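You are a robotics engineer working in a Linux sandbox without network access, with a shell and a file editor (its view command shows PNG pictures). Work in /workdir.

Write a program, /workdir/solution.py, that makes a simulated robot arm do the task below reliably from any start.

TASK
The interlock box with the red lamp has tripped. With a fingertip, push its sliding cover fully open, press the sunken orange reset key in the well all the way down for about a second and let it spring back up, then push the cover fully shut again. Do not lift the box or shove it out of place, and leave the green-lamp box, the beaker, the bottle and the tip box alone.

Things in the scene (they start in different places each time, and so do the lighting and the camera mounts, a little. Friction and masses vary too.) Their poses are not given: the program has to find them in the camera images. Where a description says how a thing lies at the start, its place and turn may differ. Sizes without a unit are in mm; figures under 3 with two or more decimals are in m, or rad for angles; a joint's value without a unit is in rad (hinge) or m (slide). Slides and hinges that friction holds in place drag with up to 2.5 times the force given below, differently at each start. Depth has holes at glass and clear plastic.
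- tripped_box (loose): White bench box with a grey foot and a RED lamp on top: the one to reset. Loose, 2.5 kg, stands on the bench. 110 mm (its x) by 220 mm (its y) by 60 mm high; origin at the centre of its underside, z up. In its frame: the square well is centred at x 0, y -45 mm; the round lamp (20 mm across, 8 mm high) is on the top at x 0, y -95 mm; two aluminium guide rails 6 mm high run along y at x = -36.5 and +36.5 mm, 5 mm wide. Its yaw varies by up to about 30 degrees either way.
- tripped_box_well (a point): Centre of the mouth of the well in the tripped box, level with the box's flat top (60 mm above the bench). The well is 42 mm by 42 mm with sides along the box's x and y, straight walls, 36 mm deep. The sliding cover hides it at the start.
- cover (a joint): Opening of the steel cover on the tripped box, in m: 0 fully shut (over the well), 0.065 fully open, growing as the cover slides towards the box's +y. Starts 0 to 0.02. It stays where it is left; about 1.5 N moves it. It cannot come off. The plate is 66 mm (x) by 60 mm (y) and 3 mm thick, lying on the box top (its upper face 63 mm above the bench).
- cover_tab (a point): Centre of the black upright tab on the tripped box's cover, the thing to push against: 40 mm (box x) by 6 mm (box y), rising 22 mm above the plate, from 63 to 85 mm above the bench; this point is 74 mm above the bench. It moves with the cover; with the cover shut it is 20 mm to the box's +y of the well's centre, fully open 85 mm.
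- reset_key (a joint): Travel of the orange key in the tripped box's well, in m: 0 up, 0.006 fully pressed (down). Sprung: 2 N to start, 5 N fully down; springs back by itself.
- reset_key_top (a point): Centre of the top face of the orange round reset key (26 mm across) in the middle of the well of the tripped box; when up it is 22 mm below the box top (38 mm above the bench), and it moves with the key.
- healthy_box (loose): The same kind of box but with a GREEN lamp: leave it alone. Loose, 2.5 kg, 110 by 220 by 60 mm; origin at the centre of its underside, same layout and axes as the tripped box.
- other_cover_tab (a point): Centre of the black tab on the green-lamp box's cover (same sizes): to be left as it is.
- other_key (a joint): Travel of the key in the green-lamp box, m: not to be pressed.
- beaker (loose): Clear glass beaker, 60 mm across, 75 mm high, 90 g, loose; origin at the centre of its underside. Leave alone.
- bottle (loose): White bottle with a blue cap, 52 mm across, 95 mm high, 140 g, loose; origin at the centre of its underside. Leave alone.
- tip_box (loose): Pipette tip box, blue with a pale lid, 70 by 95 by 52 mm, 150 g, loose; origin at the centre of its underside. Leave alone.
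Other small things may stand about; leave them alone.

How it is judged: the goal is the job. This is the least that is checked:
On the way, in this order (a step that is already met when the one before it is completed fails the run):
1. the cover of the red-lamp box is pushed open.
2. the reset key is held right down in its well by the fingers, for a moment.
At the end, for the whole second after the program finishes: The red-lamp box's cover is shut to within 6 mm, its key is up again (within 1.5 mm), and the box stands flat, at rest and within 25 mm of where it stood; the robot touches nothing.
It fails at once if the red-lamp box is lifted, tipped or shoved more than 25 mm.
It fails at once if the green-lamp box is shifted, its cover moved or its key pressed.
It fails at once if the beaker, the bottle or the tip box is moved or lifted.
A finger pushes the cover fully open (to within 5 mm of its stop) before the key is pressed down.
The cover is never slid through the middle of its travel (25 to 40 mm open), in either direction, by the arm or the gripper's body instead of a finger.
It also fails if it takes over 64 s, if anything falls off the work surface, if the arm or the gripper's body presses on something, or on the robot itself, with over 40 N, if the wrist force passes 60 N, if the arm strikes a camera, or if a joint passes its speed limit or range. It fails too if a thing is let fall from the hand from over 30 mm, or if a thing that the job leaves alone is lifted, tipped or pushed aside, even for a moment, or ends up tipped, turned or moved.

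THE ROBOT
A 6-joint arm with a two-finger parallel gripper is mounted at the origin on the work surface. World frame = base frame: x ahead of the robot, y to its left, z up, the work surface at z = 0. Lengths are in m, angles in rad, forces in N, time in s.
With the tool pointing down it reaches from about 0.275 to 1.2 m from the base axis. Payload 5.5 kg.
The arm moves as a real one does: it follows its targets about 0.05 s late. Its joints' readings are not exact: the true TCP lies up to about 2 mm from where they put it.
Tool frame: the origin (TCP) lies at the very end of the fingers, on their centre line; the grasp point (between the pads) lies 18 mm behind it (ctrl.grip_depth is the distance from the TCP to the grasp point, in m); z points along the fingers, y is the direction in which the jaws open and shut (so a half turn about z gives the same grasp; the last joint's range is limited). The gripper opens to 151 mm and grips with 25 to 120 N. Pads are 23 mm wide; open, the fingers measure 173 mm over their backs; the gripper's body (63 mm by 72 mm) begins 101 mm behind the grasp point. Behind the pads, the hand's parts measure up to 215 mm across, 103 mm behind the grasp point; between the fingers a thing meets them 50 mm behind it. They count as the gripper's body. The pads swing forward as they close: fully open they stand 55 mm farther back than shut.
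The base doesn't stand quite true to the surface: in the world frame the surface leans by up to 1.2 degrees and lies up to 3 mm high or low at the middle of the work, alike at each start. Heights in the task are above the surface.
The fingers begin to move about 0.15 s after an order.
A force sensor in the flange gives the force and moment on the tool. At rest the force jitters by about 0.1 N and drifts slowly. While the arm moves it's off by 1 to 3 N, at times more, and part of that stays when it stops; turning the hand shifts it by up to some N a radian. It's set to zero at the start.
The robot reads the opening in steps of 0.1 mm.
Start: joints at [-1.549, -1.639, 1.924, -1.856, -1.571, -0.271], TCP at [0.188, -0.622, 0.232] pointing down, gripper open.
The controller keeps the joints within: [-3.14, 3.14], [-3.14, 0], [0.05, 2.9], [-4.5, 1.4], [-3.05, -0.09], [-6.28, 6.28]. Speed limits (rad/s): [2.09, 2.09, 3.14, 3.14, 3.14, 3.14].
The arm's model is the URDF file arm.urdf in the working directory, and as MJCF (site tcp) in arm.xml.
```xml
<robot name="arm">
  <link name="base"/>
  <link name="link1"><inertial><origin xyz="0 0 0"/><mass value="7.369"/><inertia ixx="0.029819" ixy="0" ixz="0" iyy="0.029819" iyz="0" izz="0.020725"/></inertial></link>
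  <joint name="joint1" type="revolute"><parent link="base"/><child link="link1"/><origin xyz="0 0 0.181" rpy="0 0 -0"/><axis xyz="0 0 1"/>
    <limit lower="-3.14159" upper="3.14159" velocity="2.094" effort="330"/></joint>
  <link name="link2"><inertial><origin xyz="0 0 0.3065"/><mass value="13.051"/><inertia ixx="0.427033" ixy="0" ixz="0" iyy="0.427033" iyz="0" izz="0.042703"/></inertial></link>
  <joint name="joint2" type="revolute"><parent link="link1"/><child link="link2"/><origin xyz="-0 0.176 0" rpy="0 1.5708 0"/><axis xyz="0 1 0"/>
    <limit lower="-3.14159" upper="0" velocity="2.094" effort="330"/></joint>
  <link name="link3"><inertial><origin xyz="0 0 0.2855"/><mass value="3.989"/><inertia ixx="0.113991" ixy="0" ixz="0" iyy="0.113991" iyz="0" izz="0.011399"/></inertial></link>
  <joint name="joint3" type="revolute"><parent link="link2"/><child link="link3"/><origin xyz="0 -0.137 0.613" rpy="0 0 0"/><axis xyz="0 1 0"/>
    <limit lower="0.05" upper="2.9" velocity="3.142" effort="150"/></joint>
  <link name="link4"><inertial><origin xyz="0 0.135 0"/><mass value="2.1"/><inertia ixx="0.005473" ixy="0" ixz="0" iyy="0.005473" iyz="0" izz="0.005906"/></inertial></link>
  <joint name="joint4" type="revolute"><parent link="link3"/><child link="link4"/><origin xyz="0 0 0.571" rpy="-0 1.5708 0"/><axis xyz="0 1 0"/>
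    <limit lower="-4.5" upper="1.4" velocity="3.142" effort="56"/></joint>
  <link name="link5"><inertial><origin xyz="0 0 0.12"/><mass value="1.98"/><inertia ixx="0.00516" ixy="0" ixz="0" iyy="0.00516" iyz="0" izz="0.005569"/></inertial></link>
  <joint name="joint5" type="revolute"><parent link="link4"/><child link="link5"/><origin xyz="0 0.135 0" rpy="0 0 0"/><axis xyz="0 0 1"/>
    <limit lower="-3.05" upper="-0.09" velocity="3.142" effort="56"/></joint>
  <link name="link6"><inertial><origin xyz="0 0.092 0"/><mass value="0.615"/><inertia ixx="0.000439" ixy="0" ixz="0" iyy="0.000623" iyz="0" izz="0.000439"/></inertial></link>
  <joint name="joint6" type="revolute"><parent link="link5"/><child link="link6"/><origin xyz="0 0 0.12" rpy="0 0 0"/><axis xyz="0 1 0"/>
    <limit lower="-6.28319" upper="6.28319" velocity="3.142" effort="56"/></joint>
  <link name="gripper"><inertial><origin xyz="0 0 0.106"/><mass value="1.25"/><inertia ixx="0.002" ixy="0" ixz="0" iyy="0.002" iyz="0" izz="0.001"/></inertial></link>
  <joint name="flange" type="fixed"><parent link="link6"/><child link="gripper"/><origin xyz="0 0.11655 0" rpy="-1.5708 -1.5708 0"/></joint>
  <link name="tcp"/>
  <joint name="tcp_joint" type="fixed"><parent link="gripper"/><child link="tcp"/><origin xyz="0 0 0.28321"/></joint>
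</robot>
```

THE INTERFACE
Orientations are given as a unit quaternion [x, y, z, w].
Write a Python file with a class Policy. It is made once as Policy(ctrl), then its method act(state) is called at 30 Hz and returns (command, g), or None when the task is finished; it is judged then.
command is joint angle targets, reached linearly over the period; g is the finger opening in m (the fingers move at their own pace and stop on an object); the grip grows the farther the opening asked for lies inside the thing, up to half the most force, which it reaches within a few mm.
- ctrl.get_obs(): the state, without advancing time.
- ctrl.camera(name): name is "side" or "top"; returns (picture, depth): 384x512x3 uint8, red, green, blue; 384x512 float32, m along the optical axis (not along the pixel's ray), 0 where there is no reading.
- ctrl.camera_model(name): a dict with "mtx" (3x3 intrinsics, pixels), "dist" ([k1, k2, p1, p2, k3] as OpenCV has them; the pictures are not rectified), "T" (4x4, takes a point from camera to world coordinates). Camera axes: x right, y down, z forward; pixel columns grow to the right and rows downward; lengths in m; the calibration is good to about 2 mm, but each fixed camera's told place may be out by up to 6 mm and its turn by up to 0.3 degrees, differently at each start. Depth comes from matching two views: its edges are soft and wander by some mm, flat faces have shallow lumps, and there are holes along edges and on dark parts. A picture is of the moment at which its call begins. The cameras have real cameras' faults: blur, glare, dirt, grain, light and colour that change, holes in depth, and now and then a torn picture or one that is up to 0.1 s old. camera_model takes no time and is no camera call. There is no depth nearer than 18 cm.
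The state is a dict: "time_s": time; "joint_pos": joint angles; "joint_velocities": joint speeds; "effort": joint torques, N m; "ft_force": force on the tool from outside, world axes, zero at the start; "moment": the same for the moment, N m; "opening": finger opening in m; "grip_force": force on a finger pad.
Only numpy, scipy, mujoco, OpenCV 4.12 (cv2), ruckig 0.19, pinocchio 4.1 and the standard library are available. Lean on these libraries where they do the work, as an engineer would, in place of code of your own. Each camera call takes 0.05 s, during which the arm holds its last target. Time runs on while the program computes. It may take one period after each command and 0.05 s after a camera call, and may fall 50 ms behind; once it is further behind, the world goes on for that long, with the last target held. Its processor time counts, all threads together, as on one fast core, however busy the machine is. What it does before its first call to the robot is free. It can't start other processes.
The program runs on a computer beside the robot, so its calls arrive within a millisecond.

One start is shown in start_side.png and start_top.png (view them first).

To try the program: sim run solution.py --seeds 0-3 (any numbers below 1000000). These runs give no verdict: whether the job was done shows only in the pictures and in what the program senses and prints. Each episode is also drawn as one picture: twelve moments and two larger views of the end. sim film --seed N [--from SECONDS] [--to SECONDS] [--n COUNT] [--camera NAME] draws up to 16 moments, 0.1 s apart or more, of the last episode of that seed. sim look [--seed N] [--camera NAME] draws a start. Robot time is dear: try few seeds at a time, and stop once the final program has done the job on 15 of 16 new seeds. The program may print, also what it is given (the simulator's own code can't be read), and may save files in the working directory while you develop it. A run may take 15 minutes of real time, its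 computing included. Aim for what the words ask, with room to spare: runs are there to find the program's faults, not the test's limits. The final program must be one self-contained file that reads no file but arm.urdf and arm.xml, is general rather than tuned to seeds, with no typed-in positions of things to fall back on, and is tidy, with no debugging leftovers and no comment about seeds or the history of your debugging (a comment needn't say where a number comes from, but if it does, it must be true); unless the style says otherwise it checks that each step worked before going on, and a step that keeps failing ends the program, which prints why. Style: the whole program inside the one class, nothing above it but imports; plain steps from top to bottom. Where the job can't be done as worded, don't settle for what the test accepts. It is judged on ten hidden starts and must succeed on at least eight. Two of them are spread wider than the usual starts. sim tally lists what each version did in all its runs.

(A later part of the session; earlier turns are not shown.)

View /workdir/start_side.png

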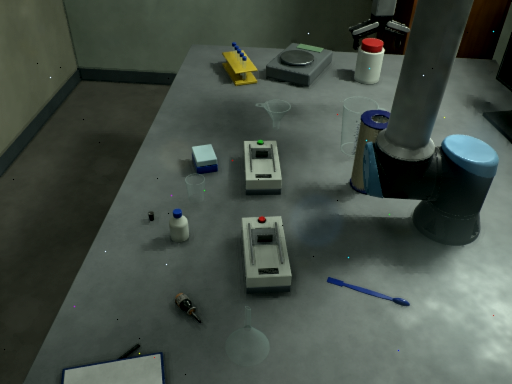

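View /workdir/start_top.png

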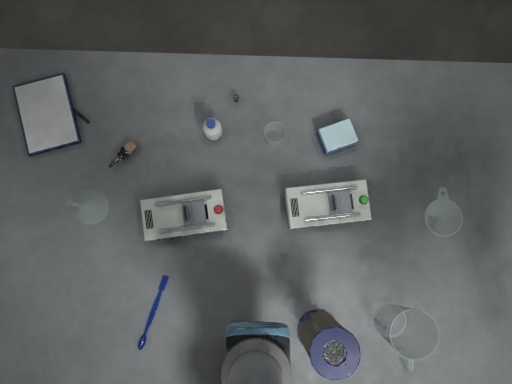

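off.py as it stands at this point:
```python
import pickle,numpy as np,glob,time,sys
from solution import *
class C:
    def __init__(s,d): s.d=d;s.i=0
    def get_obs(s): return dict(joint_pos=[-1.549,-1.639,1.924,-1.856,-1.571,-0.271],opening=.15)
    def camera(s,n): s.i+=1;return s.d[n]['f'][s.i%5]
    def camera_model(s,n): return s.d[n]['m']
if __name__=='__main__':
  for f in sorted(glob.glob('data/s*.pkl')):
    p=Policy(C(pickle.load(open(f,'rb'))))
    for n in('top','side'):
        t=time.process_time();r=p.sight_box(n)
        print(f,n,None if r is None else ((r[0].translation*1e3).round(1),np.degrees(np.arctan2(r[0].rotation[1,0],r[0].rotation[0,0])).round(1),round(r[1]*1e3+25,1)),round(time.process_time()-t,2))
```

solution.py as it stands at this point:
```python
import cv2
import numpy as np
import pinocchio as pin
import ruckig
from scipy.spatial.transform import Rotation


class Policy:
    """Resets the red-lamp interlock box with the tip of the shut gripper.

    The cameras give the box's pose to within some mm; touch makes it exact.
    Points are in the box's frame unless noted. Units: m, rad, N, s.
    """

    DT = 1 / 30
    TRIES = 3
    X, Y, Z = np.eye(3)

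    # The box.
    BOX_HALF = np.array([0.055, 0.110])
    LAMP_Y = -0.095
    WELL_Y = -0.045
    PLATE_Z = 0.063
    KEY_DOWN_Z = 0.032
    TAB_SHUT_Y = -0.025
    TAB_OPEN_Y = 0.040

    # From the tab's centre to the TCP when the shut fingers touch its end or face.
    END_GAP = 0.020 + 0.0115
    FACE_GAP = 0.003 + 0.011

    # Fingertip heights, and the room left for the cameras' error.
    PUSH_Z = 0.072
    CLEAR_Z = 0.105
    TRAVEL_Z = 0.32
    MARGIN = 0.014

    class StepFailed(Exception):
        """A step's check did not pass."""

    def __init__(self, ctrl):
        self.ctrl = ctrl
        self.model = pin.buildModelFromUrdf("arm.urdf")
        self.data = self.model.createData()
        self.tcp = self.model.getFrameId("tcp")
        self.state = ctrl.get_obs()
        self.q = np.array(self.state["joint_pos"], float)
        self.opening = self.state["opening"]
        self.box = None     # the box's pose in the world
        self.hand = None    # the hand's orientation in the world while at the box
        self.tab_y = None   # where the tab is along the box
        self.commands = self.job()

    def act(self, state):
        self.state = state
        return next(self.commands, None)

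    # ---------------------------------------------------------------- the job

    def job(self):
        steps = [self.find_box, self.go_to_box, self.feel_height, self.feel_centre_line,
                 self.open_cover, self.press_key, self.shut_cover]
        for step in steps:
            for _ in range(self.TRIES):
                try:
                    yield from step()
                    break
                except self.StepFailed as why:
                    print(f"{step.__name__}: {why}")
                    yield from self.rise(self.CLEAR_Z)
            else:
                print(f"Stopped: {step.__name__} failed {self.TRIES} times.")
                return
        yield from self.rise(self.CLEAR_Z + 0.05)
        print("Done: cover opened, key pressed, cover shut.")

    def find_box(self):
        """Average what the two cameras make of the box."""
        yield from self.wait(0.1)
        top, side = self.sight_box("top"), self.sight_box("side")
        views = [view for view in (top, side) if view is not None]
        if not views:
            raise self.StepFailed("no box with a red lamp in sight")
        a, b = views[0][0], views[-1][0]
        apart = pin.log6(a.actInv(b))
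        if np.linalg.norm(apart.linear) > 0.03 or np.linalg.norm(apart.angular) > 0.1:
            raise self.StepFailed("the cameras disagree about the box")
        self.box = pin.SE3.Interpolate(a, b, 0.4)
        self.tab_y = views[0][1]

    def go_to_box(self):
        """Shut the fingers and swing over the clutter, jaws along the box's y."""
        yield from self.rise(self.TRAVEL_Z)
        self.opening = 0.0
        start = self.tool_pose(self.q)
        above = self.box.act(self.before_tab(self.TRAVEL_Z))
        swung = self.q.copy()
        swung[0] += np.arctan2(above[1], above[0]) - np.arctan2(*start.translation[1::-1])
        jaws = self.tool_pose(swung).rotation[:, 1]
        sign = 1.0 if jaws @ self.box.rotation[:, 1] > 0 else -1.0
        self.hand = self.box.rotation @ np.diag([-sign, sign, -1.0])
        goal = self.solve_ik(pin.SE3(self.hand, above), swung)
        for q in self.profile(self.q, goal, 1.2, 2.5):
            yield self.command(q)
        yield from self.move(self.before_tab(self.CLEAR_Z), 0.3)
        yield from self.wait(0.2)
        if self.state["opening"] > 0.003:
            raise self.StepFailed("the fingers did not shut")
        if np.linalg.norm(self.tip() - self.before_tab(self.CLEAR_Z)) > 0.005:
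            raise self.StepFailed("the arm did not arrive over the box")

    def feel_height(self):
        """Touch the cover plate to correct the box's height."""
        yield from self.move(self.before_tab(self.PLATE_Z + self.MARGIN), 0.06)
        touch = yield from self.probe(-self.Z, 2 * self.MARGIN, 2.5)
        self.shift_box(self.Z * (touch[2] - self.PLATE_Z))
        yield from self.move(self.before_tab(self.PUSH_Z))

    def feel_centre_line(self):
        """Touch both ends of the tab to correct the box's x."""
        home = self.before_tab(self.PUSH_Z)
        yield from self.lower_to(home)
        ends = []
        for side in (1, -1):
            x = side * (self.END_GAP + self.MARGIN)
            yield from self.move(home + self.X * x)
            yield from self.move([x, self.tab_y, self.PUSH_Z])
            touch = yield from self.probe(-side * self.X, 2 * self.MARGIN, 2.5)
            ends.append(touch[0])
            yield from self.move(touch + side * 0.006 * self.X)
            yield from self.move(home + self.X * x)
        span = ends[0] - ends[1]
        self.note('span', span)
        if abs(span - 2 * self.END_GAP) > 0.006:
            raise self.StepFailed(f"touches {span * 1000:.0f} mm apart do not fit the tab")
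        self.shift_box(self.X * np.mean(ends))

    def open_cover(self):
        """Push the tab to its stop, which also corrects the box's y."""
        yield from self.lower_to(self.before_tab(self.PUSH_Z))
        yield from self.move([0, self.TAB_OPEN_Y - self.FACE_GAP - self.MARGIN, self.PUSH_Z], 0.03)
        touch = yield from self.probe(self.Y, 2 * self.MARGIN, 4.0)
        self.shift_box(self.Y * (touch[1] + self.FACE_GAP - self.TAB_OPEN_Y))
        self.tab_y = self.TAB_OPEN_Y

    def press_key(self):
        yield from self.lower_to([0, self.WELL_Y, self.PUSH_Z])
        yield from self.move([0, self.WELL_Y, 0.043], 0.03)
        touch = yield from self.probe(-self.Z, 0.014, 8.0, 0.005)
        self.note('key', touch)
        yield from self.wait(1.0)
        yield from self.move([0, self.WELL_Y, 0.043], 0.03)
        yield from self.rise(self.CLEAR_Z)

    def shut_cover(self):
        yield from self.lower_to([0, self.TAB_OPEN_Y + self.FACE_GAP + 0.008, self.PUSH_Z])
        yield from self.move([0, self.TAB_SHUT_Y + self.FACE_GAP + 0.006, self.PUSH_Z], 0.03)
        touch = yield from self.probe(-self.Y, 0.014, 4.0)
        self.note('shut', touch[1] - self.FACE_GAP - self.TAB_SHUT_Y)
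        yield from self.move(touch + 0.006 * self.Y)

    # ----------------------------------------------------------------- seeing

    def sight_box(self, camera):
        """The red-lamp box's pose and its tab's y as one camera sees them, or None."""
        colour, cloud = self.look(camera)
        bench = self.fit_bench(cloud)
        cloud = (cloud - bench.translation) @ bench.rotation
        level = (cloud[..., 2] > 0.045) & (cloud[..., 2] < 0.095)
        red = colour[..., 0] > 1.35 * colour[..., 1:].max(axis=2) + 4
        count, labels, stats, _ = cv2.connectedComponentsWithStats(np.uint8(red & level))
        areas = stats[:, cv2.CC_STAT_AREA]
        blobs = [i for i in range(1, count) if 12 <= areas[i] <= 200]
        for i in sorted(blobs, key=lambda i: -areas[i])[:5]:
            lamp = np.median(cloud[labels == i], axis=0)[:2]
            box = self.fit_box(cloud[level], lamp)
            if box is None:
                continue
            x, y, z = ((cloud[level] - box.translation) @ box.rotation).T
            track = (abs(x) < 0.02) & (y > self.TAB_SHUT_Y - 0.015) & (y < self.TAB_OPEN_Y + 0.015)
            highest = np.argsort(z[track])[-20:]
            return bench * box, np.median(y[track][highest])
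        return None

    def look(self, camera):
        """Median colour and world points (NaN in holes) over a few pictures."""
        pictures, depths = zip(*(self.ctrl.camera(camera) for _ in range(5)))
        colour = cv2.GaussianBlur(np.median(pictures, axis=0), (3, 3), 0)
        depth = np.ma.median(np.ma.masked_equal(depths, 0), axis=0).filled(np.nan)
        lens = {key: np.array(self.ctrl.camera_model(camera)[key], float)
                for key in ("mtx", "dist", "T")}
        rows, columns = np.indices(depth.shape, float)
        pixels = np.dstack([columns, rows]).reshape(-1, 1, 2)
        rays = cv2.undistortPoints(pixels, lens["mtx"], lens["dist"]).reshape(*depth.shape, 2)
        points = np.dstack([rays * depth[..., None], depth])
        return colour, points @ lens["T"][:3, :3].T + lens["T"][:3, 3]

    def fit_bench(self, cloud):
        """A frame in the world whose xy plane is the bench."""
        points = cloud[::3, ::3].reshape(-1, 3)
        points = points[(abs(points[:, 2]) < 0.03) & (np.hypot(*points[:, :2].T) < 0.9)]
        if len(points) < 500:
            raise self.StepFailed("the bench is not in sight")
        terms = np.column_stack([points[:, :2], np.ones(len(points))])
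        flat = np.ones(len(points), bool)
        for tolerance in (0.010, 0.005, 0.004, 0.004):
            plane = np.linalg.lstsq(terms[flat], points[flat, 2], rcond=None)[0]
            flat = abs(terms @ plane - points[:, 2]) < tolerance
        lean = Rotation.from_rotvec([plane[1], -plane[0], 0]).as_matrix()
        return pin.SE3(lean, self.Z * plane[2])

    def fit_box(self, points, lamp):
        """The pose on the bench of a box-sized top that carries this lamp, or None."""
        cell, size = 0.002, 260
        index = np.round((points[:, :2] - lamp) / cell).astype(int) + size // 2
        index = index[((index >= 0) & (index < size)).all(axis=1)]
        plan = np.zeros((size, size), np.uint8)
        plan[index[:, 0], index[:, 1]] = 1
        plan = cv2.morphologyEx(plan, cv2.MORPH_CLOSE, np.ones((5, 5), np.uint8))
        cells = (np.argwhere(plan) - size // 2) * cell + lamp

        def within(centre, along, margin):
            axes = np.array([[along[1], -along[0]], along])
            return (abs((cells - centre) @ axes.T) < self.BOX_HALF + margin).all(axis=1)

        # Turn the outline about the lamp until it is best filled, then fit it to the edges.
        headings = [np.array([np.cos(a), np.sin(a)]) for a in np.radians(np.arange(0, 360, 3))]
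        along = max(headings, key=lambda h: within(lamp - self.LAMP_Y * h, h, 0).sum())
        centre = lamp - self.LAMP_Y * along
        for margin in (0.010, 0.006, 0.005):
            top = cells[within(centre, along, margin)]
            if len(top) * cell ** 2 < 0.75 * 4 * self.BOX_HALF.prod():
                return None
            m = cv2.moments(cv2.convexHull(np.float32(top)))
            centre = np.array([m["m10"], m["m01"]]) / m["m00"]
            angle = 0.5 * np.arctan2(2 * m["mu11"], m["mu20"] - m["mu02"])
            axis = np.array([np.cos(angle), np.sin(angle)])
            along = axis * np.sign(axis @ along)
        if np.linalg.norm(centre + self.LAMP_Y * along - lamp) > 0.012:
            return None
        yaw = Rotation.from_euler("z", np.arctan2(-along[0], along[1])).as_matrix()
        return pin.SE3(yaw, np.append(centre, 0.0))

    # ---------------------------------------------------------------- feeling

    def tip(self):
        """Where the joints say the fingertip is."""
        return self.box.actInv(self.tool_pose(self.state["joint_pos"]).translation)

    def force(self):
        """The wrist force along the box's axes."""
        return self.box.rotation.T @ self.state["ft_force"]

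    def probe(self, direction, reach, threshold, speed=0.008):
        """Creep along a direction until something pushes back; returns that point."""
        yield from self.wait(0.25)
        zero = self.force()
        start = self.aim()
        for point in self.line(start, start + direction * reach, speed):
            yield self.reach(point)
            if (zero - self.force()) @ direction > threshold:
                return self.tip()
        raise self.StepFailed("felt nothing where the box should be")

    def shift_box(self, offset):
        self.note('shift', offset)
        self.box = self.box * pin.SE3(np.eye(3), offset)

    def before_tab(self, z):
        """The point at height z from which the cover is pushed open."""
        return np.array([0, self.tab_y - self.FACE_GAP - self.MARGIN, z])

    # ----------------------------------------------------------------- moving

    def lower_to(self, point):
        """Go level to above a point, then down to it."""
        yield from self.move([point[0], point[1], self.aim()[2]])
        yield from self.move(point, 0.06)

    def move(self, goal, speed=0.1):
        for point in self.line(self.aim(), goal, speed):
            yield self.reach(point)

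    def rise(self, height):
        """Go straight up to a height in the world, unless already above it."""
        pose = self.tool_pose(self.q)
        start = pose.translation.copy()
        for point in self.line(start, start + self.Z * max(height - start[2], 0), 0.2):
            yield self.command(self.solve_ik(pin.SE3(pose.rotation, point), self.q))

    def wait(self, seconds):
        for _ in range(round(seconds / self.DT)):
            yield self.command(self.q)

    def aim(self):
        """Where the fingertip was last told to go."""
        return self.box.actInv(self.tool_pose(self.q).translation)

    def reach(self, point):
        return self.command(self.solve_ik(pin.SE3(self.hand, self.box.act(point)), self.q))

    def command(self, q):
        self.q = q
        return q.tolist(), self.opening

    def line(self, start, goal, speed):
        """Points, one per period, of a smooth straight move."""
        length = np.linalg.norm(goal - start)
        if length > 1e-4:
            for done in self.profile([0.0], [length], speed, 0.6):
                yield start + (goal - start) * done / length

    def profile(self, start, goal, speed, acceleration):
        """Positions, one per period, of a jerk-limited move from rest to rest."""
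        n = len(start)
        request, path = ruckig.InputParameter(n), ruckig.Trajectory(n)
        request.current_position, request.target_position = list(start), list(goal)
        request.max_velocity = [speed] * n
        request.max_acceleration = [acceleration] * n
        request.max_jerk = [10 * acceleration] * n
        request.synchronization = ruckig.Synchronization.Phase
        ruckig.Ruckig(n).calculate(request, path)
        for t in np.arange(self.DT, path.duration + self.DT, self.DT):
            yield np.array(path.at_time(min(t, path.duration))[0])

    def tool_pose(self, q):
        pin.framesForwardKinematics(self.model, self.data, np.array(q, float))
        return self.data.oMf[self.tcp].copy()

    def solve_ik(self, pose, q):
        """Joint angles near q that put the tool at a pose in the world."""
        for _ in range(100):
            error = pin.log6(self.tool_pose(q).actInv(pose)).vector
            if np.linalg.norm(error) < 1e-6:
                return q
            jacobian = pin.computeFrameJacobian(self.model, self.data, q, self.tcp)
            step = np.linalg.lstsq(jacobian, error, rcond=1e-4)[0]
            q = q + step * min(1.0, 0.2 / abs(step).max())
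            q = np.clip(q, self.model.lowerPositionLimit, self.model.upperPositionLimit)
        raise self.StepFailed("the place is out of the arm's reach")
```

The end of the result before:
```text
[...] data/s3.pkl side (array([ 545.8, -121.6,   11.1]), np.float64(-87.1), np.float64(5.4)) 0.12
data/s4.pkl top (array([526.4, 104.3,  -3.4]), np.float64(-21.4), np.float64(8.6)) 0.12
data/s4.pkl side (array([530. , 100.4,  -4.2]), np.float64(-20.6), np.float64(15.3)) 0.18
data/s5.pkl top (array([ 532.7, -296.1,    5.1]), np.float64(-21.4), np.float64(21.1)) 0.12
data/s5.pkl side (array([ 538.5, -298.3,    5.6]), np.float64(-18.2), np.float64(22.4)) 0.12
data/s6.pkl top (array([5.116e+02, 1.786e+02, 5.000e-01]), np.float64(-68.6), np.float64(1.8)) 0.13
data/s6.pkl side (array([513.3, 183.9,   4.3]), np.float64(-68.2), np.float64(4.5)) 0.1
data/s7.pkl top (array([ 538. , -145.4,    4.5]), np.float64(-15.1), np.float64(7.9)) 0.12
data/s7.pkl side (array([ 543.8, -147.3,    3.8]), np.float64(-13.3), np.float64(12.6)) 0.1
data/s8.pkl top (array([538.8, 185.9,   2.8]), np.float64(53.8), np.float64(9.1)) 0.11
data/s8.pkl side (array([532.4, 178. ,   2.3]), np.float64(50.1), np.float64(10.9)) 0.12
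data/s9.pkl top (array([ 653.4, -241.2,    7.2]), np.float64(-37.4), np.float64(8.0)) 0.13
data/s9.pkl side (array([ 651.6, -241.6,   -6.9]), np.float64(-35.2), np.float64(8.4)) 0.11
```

```bash
cd /workdir; python3 - <<'E'
s=open('solution.py').read()
s=s.replace("""                continue
            x, y, z =""","""                continue
            box = box * self.square_up(camera, colour, bench * box)
            x, y, z =""")
s=s.replace("""        lens = {key: np.array(self.ctrl.camera_model(camera)[key], float)
                for key in ("mtx", "dist", "T")}
""","""        lens = self.ctrl.camera_model(camera)
""")
s=s.replace("""    # ---------------------------------------------------------------- feeling
""",'''    def square_up(self, camera, colour, box):
        """The small turn that lines the box up with its rails and long edges in the picture."""
        lens = self.ctrl.camera_model(camera)
        seen = pin.SE3(lens["T"]).actInv(box)
        y, x = np.mgrid[-100:101, -70:71] * 0.001
        top = np.dstack([x, y, np.full_like(x, self.PLATE_Z)]).reshape(-1, 3)
        pixels, _ = cv2.projectPoints(top, pin.log3(seen.rotation), seen.translation,
                                      lens["mtx"], lens["dist"])
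        plan = cv2.remap(np.float32(colour.mean(axis=2)), np.float32(pixels).reshape(*x.shape, 2),
                         None, cv2.INTER_CUBIC)
        plan = cv2.GaussianBlur(plan, (0, 0), 1.0)

        def sharpness(degrees):
            turn = cv2.getRotationMatrix2D((70, 100), degrees, 1)
            section = cv2.warpAffine(plan, turn, plan.shape[::-1])[8:-8, 10:-10].mean(axis=0)
            return np.sum(np.diff(section) ** 2)

        best = max(np.arange(-5, 5.1, 0.2), key=sharpness)
        return pin.SE3(Rotation.from_euler("z", best, degrees=True).as_matrix(), np.zeros(3))

    # ---------------------------------------------------------------- feeling
''')
s=s.replace("""self.feel_height, self.feel_centre_line,
                 self.open_cover, self.press_key""","""self.feel_height, self.open_cover,
                 self.feel_centre_line, self.press_key""")
open('solution.py','w').write(s)
E
python3 off.py
cat > mk.py <<'E'
import sys
s=open('solution.py').read()+'''

import pickle
Base=Policy
class Policy(Base):
    def __init__(s,c):
        s.log=[];s.pics={};super().__init__(c)
        s.name="logs/%d.pkl"%(abs(c.camera_model('top')['T'][0][3])*1e7)
    def note(s,k,v): print("%.1f"%s.state['time_s'],k,np.round(np.array(v)*1e3,1))
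    def shift_box(s,o):
        s.note('shift',o);super().shift_box(o)
    def act(s,st):
        r=super().act(st)
        if s.box is not None: s.log.append(np.r_[st['time_s'],s.tip(),s.aim(),s.force(),st['opening'],st['grip_force']])
        if r is None:
            pickle.dump((np.array(s.log),s.pics),open(s.name,'wb'));print(s.name)
        return r
'''
open('dev.py','w').write(s)
E
sed -i "/self.note('shift'/d" solution.py; mkdir -p logs
```

```text
data/s0.pkl top (array([580.5, 205. ,  -1.9]), np.float64(-64.6), np.float64(16.1)) 0.26
data/s0.pkl side (array([569.9, 196.2,  -8.1]), np.float64(-64.7), np.float64(19.5)) 0.13
data/s1.pkl top (array([423.1, -53.8,   1.6]), np.float64(41.8), np.float64(2.8)) 0.13
data/s1.pkl side (array([423.7, -68.1,   0.7]), np.float64(41.9), np.float64(-1.1)) 0.13
data/s2.pkl top (array([603.2, 202.5,   2.1]), np.float64(103.9), np.float64(15.7)) 0.14
data/s2.pkl side (array([604.6, 205.3,  -2.7]), np.float64(104.3), np.float64(7.9)) 0.14
data/s3.pkl top (array([ 548.4, -125.9,    2.8]), np.float64(-89.6), np.float64(-1.0)) 0.15
data/s3.pkl side (array([ 545.8, -121.6,   11.1]), np.float64(-89.3), np.float64(5.1)) 0.14
data/s4.pkl top (array([526.4, 104.3,  -3.4]), np.float64(-22.0), np.float64(8.7)) 0.14
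data/s4.pkl side (array([530. , 100.4,  -4.2]), np.float64(-21.4), np.float64(15.2)) 0.2
data/s5.pkl top (array([ 532.7, -296.1,    5.1]), np.float64(-20.4), np.float64(21.2)) 0.14
data/s5.pkl side (array([ 538.5, -298.3,    5.6]), np.float64(-19.8), np.float64(22.5)) 0.14
data/s6.pkl top (array([5.116e+02, 1.786e+02, 5.000e-01]), np.float64(-69.4), np.float64(1.9)) 0.14
data/s6.pkl side (array([513.3, 183.9,   4.3]), np.float64(-69.8), np.float64(4.2)) 0.12
data/s7.pkl top (array([ 538. , -145.4,    4.5]), np.float64(-15.1), np.float64(7.9)) 0.14
data/s7.pkl side (array([ 543.8, -147.3,    3.8]), np.float64(-15.3), np.float64(12.8)) 0.13
data/s8.pkl top (array([538.8, 185.9,   2.8]), np.float64(53.0), np.float64(9.0)) 0.14
data/s8.pkl side (array([532.4, 178. ,   2.3]), np.float64(52.9), np.float64(11.0)) 0.14
data/s9.pkl top (array([ 653.4, -241.2,    7.2]), np.float64(-36.6), np.float64(7.9)) 0.14
data/s9.pkl side (array([ 651.6, -241.6,   -6.9]), np.float64(-35.2), np.float64(8.4)) 0.13
```

```bash
cd /workdir; cat > plot.py <<'E'
import pickle,sys,numpy as np,cv2
ims=[]
for f in sys.argv[1:]:
    L,_=pickle.load(open(f,'rb'));W,H=1800,520
    im=np.full((H,W,3),255,np.uint8);t=L[:,0];X=(t-t[0])/(t[-1]-t[0])*(W-50)+40
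    for k in range(-12,14,2):
        y=int(H/2-k*20);cv2.line(im,(40,y),(W,y),(220,220,220));cv2.putText(im,str(k),(5,y+4),0,.4,(0,0,0))
    for k in range(int(t[0])+1,int(t[-1])+1):
        x=int(np.interp(k,t,X));cv2.line(im,(x,0),(x,H),(230,230,230));cv2.putText(im,str(k),(x,H-4),0,.4,(0,0,0))
    for i,c in enumerate([(0,0,255),(0,150,0),(255,0,0)]):
        cv2.polylines(im,[np.c_[X,H/2-L[:,7+i]*20].astype(np.int32)],0,c,1,cv2.LINE_AA)
        for p in np.c_[X,H/2-L[:,1+i]*2000].astype(int)[::3]: cv2.circle(im,tuple(map(int,p)),1,c,-1)
    ims.append(im)
cv2.imwrite('m.png',np.vstack(ims))
E
python3 mk.py; sim run dev.py --seeds 0; python3 plot.py logs/4646994.pkl; ls pics
```

View /workdir/m.png

```text
seed 0: ran (50.38 s, 0.12 s of it while the program computed)
  peaks (forces smoothed over 0.04 s; joint_speed as a share of its limit): {'wrist_N': 14.37, 'joint_speed': 0.58}
  printed:
    7.4 shift [0.  0.  3.7]
    11.4 shift [-0.  -2.4 -0. ]
    20.9 span 63.7
    20.9 shift [-0.2 -0.  -0. ]
    25.6 key [  0.  -44.9  31.7]
    shut_cover: felt nothing where the box should be
    shut_cover: felt nothing where the box should be
    shut_cover: felt nothing where the box should be
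    Stopped: shut_cover failed 3 times.
    logs/4646994.pkl
seed 0 drawn, picture: /workdir/pics/film_11_0.png
1 run
film_11_0.png
look_1.png
look_2.png
look_3.png
look_4.png
look_5.png
look_6.png
```

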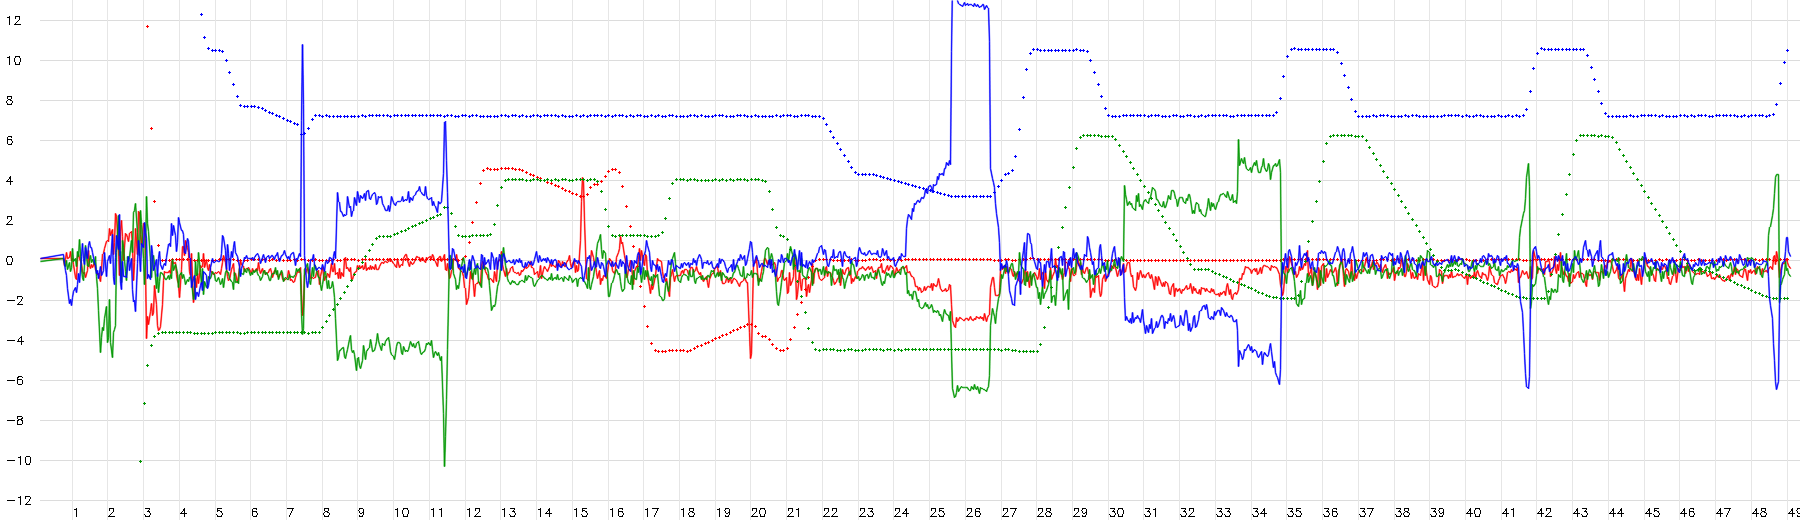

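View /workdir/pics/film_11_0.png

```bash
cd /workdir; python3 -c "
import pickle,numpy as np
np.set_printoptions(suppress=True,linewidth=200,precision=2)
L,_=pickle.load(open('logs/4646994.pkl','rb'));L[:,1:7]*=1e3
for a,b in((7.25,7.6),(8.25,8.55),(11.2,11.65),(15.15,15.4),(25.4,25.8),(30.3,30.6),(33.45,33.9)): print(L[(L[:,0]>a)&(L[:,0]<b)],'\n')"; sim film --seed 0 --from 25 --to 27 --n 2
```

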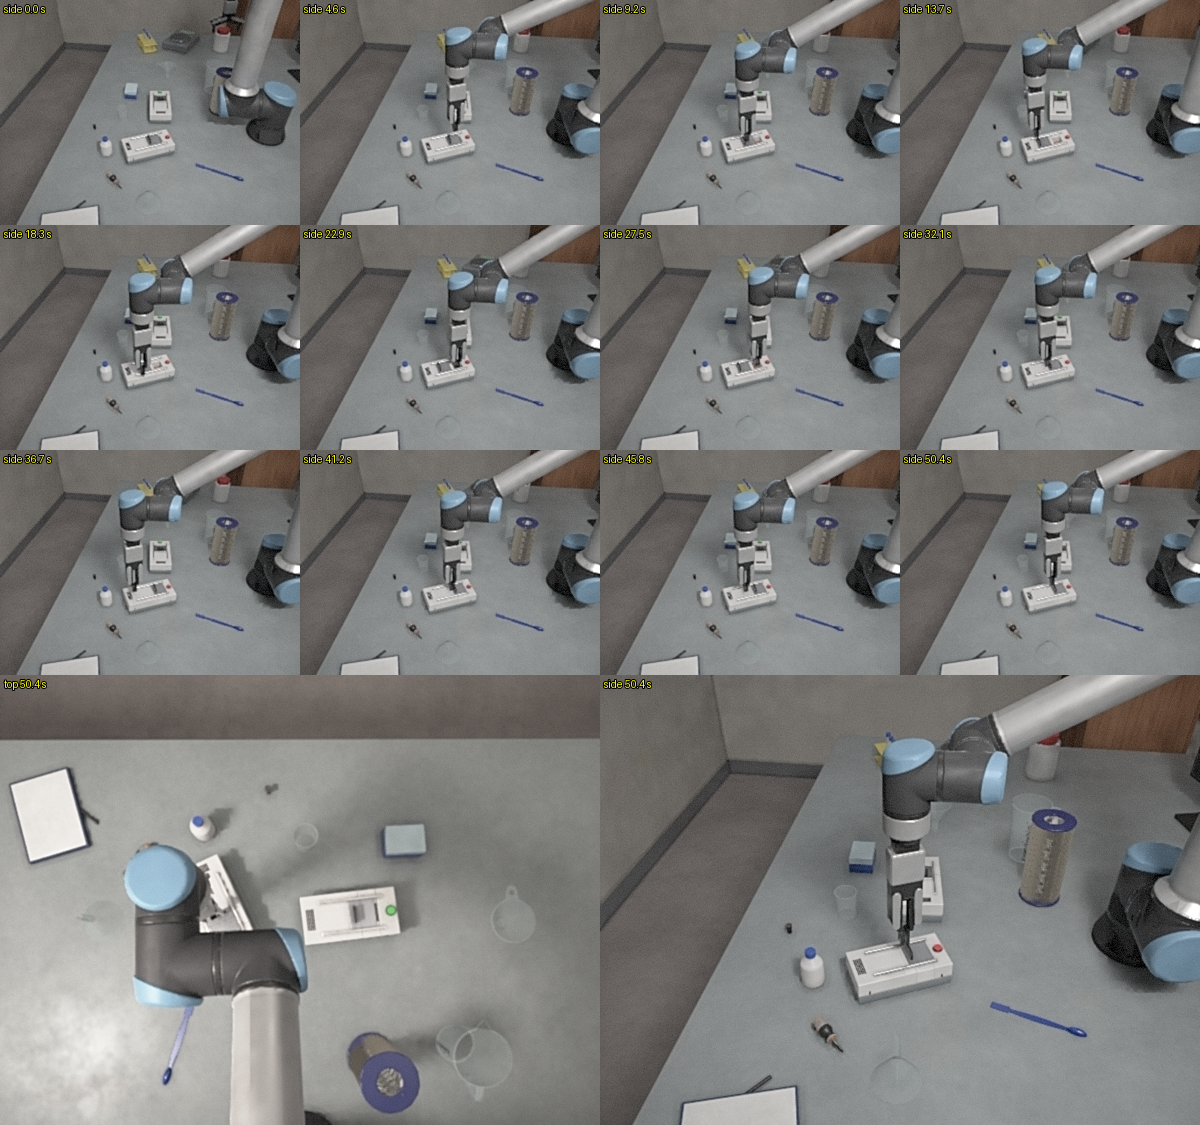

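```text
[[  7.28   0.01 -36.4   67.81  -0.   -36.41  67.16  -0.73  -0.41   0.06   0.     0.  ]
 [  7.32  -0.   -36.4   67.53  -0.   -36.41  66.89  -0.59  -0.59   0.03  -0.     0.  ]
 [  7.35  -0.01 -36.41  67.24  -0.   -36.41  66.63  -0.62  -0.41   0.33   0.     0.  ]
 [  7.38   0.   -36.4   66.99  -0.   -36.41  66.36  -0.39  -0.68   0.16  -0.     0.  ]
 [  7.42   0.01 -36.37  63.    -0.   -36.41  62.66  -1.73  -2.69   6.97   0.     3.67]
 [  7.45   0.04 -36.24  62.96  -0.   -36.41  62.91  -2.76  -3.71  10.78   0.     5.43]
 [  7.48   0.03 -36.18  62.99  -0.   -36.41  63.62  -2.34  -3.41   7.8    0.     4.03]
 [  7.52   0.01 -36.27  63.14  -0.   -36.41  64.85  -0.78  -0.47   0.23   0.     0.35]
 [  7.55  -0.04 -36.42  63.51  -0.   -36.41  66.42  -0.55  -0.34  -1.03   0.     0.  ]
 [  7.58  -0.09 -36.53  64.39  -0.   -36.41  68.11  -0.38  -0.17  -1.35   0.     0.  ]] 

[[  8.28   0.   -25.85  72.02  -0.   -23.53  72.    -0.6   -1.06  -0.21  -0.     0.  ]
 [  8.32   0.01 -24.88  71.99  -0.   -22.53  72.    -0.59  -1.36   0.15   0.     0.  ]
 [  8.35  -0.   -23.86  71.99  -0.   -21.53  72.    -0.17  -1.86   0.45  -0.     0.  ]
 [  8.38   0.01 -22.87  72.01  -0.   -20.53  72.    -0.72  -2.93   0.05  -0.     1.36]
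 [  8.42  -0.01 -22.06  71.92  -0.   -19.53  72.    -0.64  -5.01   3.37  -0.     1.69]
 [  8.45  -0.   -21.07  71.95  -0.   -18.53  72.    -0.9   -4.85   2.93  -0.     1.68]
 [  8.48   0.   -20.06  71.97  -0.   -17.53  72.    -0.42  -4.54   2.87  -0.     1.68]
 [  8.52  -0.   -19.07  71.94  -0.   -16.53  72.    -0.94  -4.55   2.44  -0.     1.68]] 

[[ 11.22   0.1   22.15  72.04  -0.    22.91  72.    -0.32  -4.78   2.39  -0.     1.64]
 [ 11.25   0.11  22.4   72.03  -0.    23.17  72.     0.1   -4.61   2.95  -0.     1.64]
 [ 11.28   0.11  22.7   72.07  -0.    23.44  72.     0.15  -4.82   2.82  -0.     1.64]
 [ 11.32   0.12  22.97  72.07  -0.    23.71  72.     0.19  -5.01   2.82  -0.     1.64]
 [ 11.35   0.11  23.21  72.04  -0.    23.97  72.    -0.06  -4.84   2.92  -0.     1.64]
 [ 11.38   0.12  23.45  72.05  -0.    24.24  72.     0.12  -7.68   4.32  -0.     3.  ]
 [ 11.42   0.1   26.    71.99  -0.    26.65  72.     0.27 -10.3    6.85  -0.     4.33]
 [ 11.45   0.09  26.16  71.98  -0.    26.39  72.    -0.46  -8.81   6.93  -0.     3.78]
 [ 11.48   0.11  26.28  72.03  -0.    25.68  72.    -0.51  -7.     4.98  -0.     3.07]
 [ 11.52   0.19  26.15  72.03  -0.    24.36  72.    -0.18  -4.49   3.39  -0.     1.88]
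 [ 11.55   0.17  25.74  72.06  -0.    22.49  72.    -0.94   0.25  -0.37  -0.     0.  ]
 [ 11.58   0.1   24.79  72.08  -0.    20.31  72.    -0.81   0.2   -0.48  -0.     0.  ]
 [ 11.62   0.08  23.2   72.06  -0.    18.04  72.    -0.52  -0.44  -0.09  -0.     0.  ]] 

[[15.18 32.   39.98 71.98 31.39 40.   72.   -0.48 -0.99 -0.04  0.    0.  ]
 [15.22 31.75 40.   71.99 31.13 40.   72.    0.97 -0.88 -0.2  -0.    0.61]
 [15.25 31.65 40.01 72.02 31.16 40.   72.    2.92 -0.92 -0.3  -0.    1.5 ]
 [15.28 31.53 40.04 72.11 31.42 40.   72.    4.14 -0.89 -0.89 -0.    2.14]
 [15.32 31.58 40.04 72.09 32.11 40.   72.    3.93 -1.03 -1.06 -0.    1.95]
 [15.35 31.79 39.99 72.03 33.22 40.   72.01  1.98 -1.08 -0.76 -0.    1.1 ]
 [15.38 32.13 39.98 72.01 34.52 40.   72.01 -0.93 -1.25 -0.23 -0.    0.  ]] 

[[ 25.42   0.02 -44.93  32.67  -0.   -45.    32.14  -1.53  -2.47   4.55   0.     2.2 ]
 [ 25.45   0.02 -44.93  32.51  -0.   -45.    31.98  -1.44  -2.65   4.59   0.     2.24]
 [ 25.48   0.03 -44.92  32.35  -0.   -45.    31.81  -1.55  -2.71   4.86   0.     2.28]
 [ 25.52   0.03 -44.93  32.17  -0.   -45.    31.64  -1.45  -2.76   4.74   0.     2.32]
 [ 25.55   0.02 -44.9   32.04  -0.   -45.    31.48  -1.23  -3.04   4.97   0.     2.36]
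 [ 25.58   0.04 -44.92  31.87  -0.   -45.    31.31  -1.26  -2.58   4.8    0.     2.4 ]
 [ 25.62   0.05 -44.87  31.74  -0.   -45.    31.31  -2.2   -4.58  10.43   0.     5.07]
 [ 25.65   0.05 -44.83  31.68  -0.   -45.    31.31  -3.02  -6.43  13.95   0.     6.88]
 [ 25.68   0.07 -44.82  31.68  -0.   -45.    31.31  -3.35  -6.89  13.88   0.     6.86]
 [ 25.72   0.05 -44.82  31.7   -0.   -45.    31.31  -3.37  -6.82  13.35   0.     6.54]
 [ 25.75   0.07 -44.81  31.71  -0.   -45.    31.31  -2.89  -6.65  13.18   0.     6.35]
 [ 25.78   0.03 -44.84  31.69  -0.   -45.    31.31  -3.05  -6.26  12.96   0.     6.25]] 

[[30.32  0.01 57.49 72.   -0.   55.12 72.   -0.5  -0.37  0.03  0.    0.  ]
 [30.35  0.02 56.49 72.   -0.   54.12 72.   -0.5   0.01 -0.78  0.    0.  ]
 [30.38  0.   55.48 71.98 -0.   53.12 72.   -0.73  0.17 -0.68  0.    0.  ]
 [30.42  0.03 54.47 72.01 -0.   52.12 72.   -0.18 -0.05 -0.21 -0.    0.  ]
 [30.45 -0.   53.52 72.03 -0.   51.12 72.   -0.61  3.7  -1.85 -0.    1.8 ]
 [30.48  0.01 52.62 72.03 -0.   50.12 72.   -0.6   3.27 -3.03 -0.    1.68]
 [30.52 -0.01 51.65 72.02 -0.   49.12 72.   -0.31  3.   -2.8  -0.    1.67]
 [30.55  0.02 50.68 72.04 -0.   48.12 72.   -0.11  2.71 -2.96 -0.    1.67]
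 [30.58 -0.02 49.69 72.04 -0.   47.12 72.   -0.12  2.92 -3.11 -0.    1.67]] 

[[ 33.48  -0.1  -10.28  72.02  -0.   -11.11  72.    -1.96   3.26  -2.86  -0.     1.63]
 [ 33.52  -0.1  -10.57  72.    -0.   -11.37  72.    -1.74   2.87  -3.06  -0.     1.63]
 [ 33.55  -0.13 -10.84  71.98  -0.   -11.64  72.    -1.61   2.96  -3.06  -0.     1.63]
 [ 33.58  -0.1  -11.09  72.01  -0.   -11.91  72.    -1.71   2.83  -2.99  -0.     1.63]
 [ 33.62  -0.11 -11.35  72.02  -0.   -12.17  72.    -1.64   3.41  -3.54  -0.     1.91]
 [ 33.65  -0.13 -11.54  72.03  -0.   -12.44  72.    -1.46   6.04  -5.33  -0.     2.9 ]
 [ 33.68  -0.1  -11.79  72.01  -0.   -12.71  72.    -0.93   4.73  -4.5   -0.     2.44]
 [ 33.72  -0.06 -12.03  72.03  -0.   -12.97  72.    -0.99   5.07  -4.75  -0.     2.54]
 [ 33.75  -0.05 -12.33  72.03  -0.   -13.24  72.    -0.66   4.91  -4.99  -0.     2.53]
 [ 33.78  -0.04 -12.57  72.05  -0.   -13.51  72.    -0.7    4.81  -4.81  -0.     2.53]
 [ 33.82  -0.06 -12.86  72.01  -0.   -13.77  72.    -0.51   5.13  -4.45  -0.     2.53]
 [ 33.85  -0.05 -13.09  72.05  -0.   -14.04  72.    -0.34   4.76  -4.5   -0.     2.53]
 [ 33.88  -0.02 -13.38  72.04  -0.   -14.31  72.    -0.39   4.6   -4.42  -0.     2.53]] 

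picture: /workdir/pics/part_0_0.png
```

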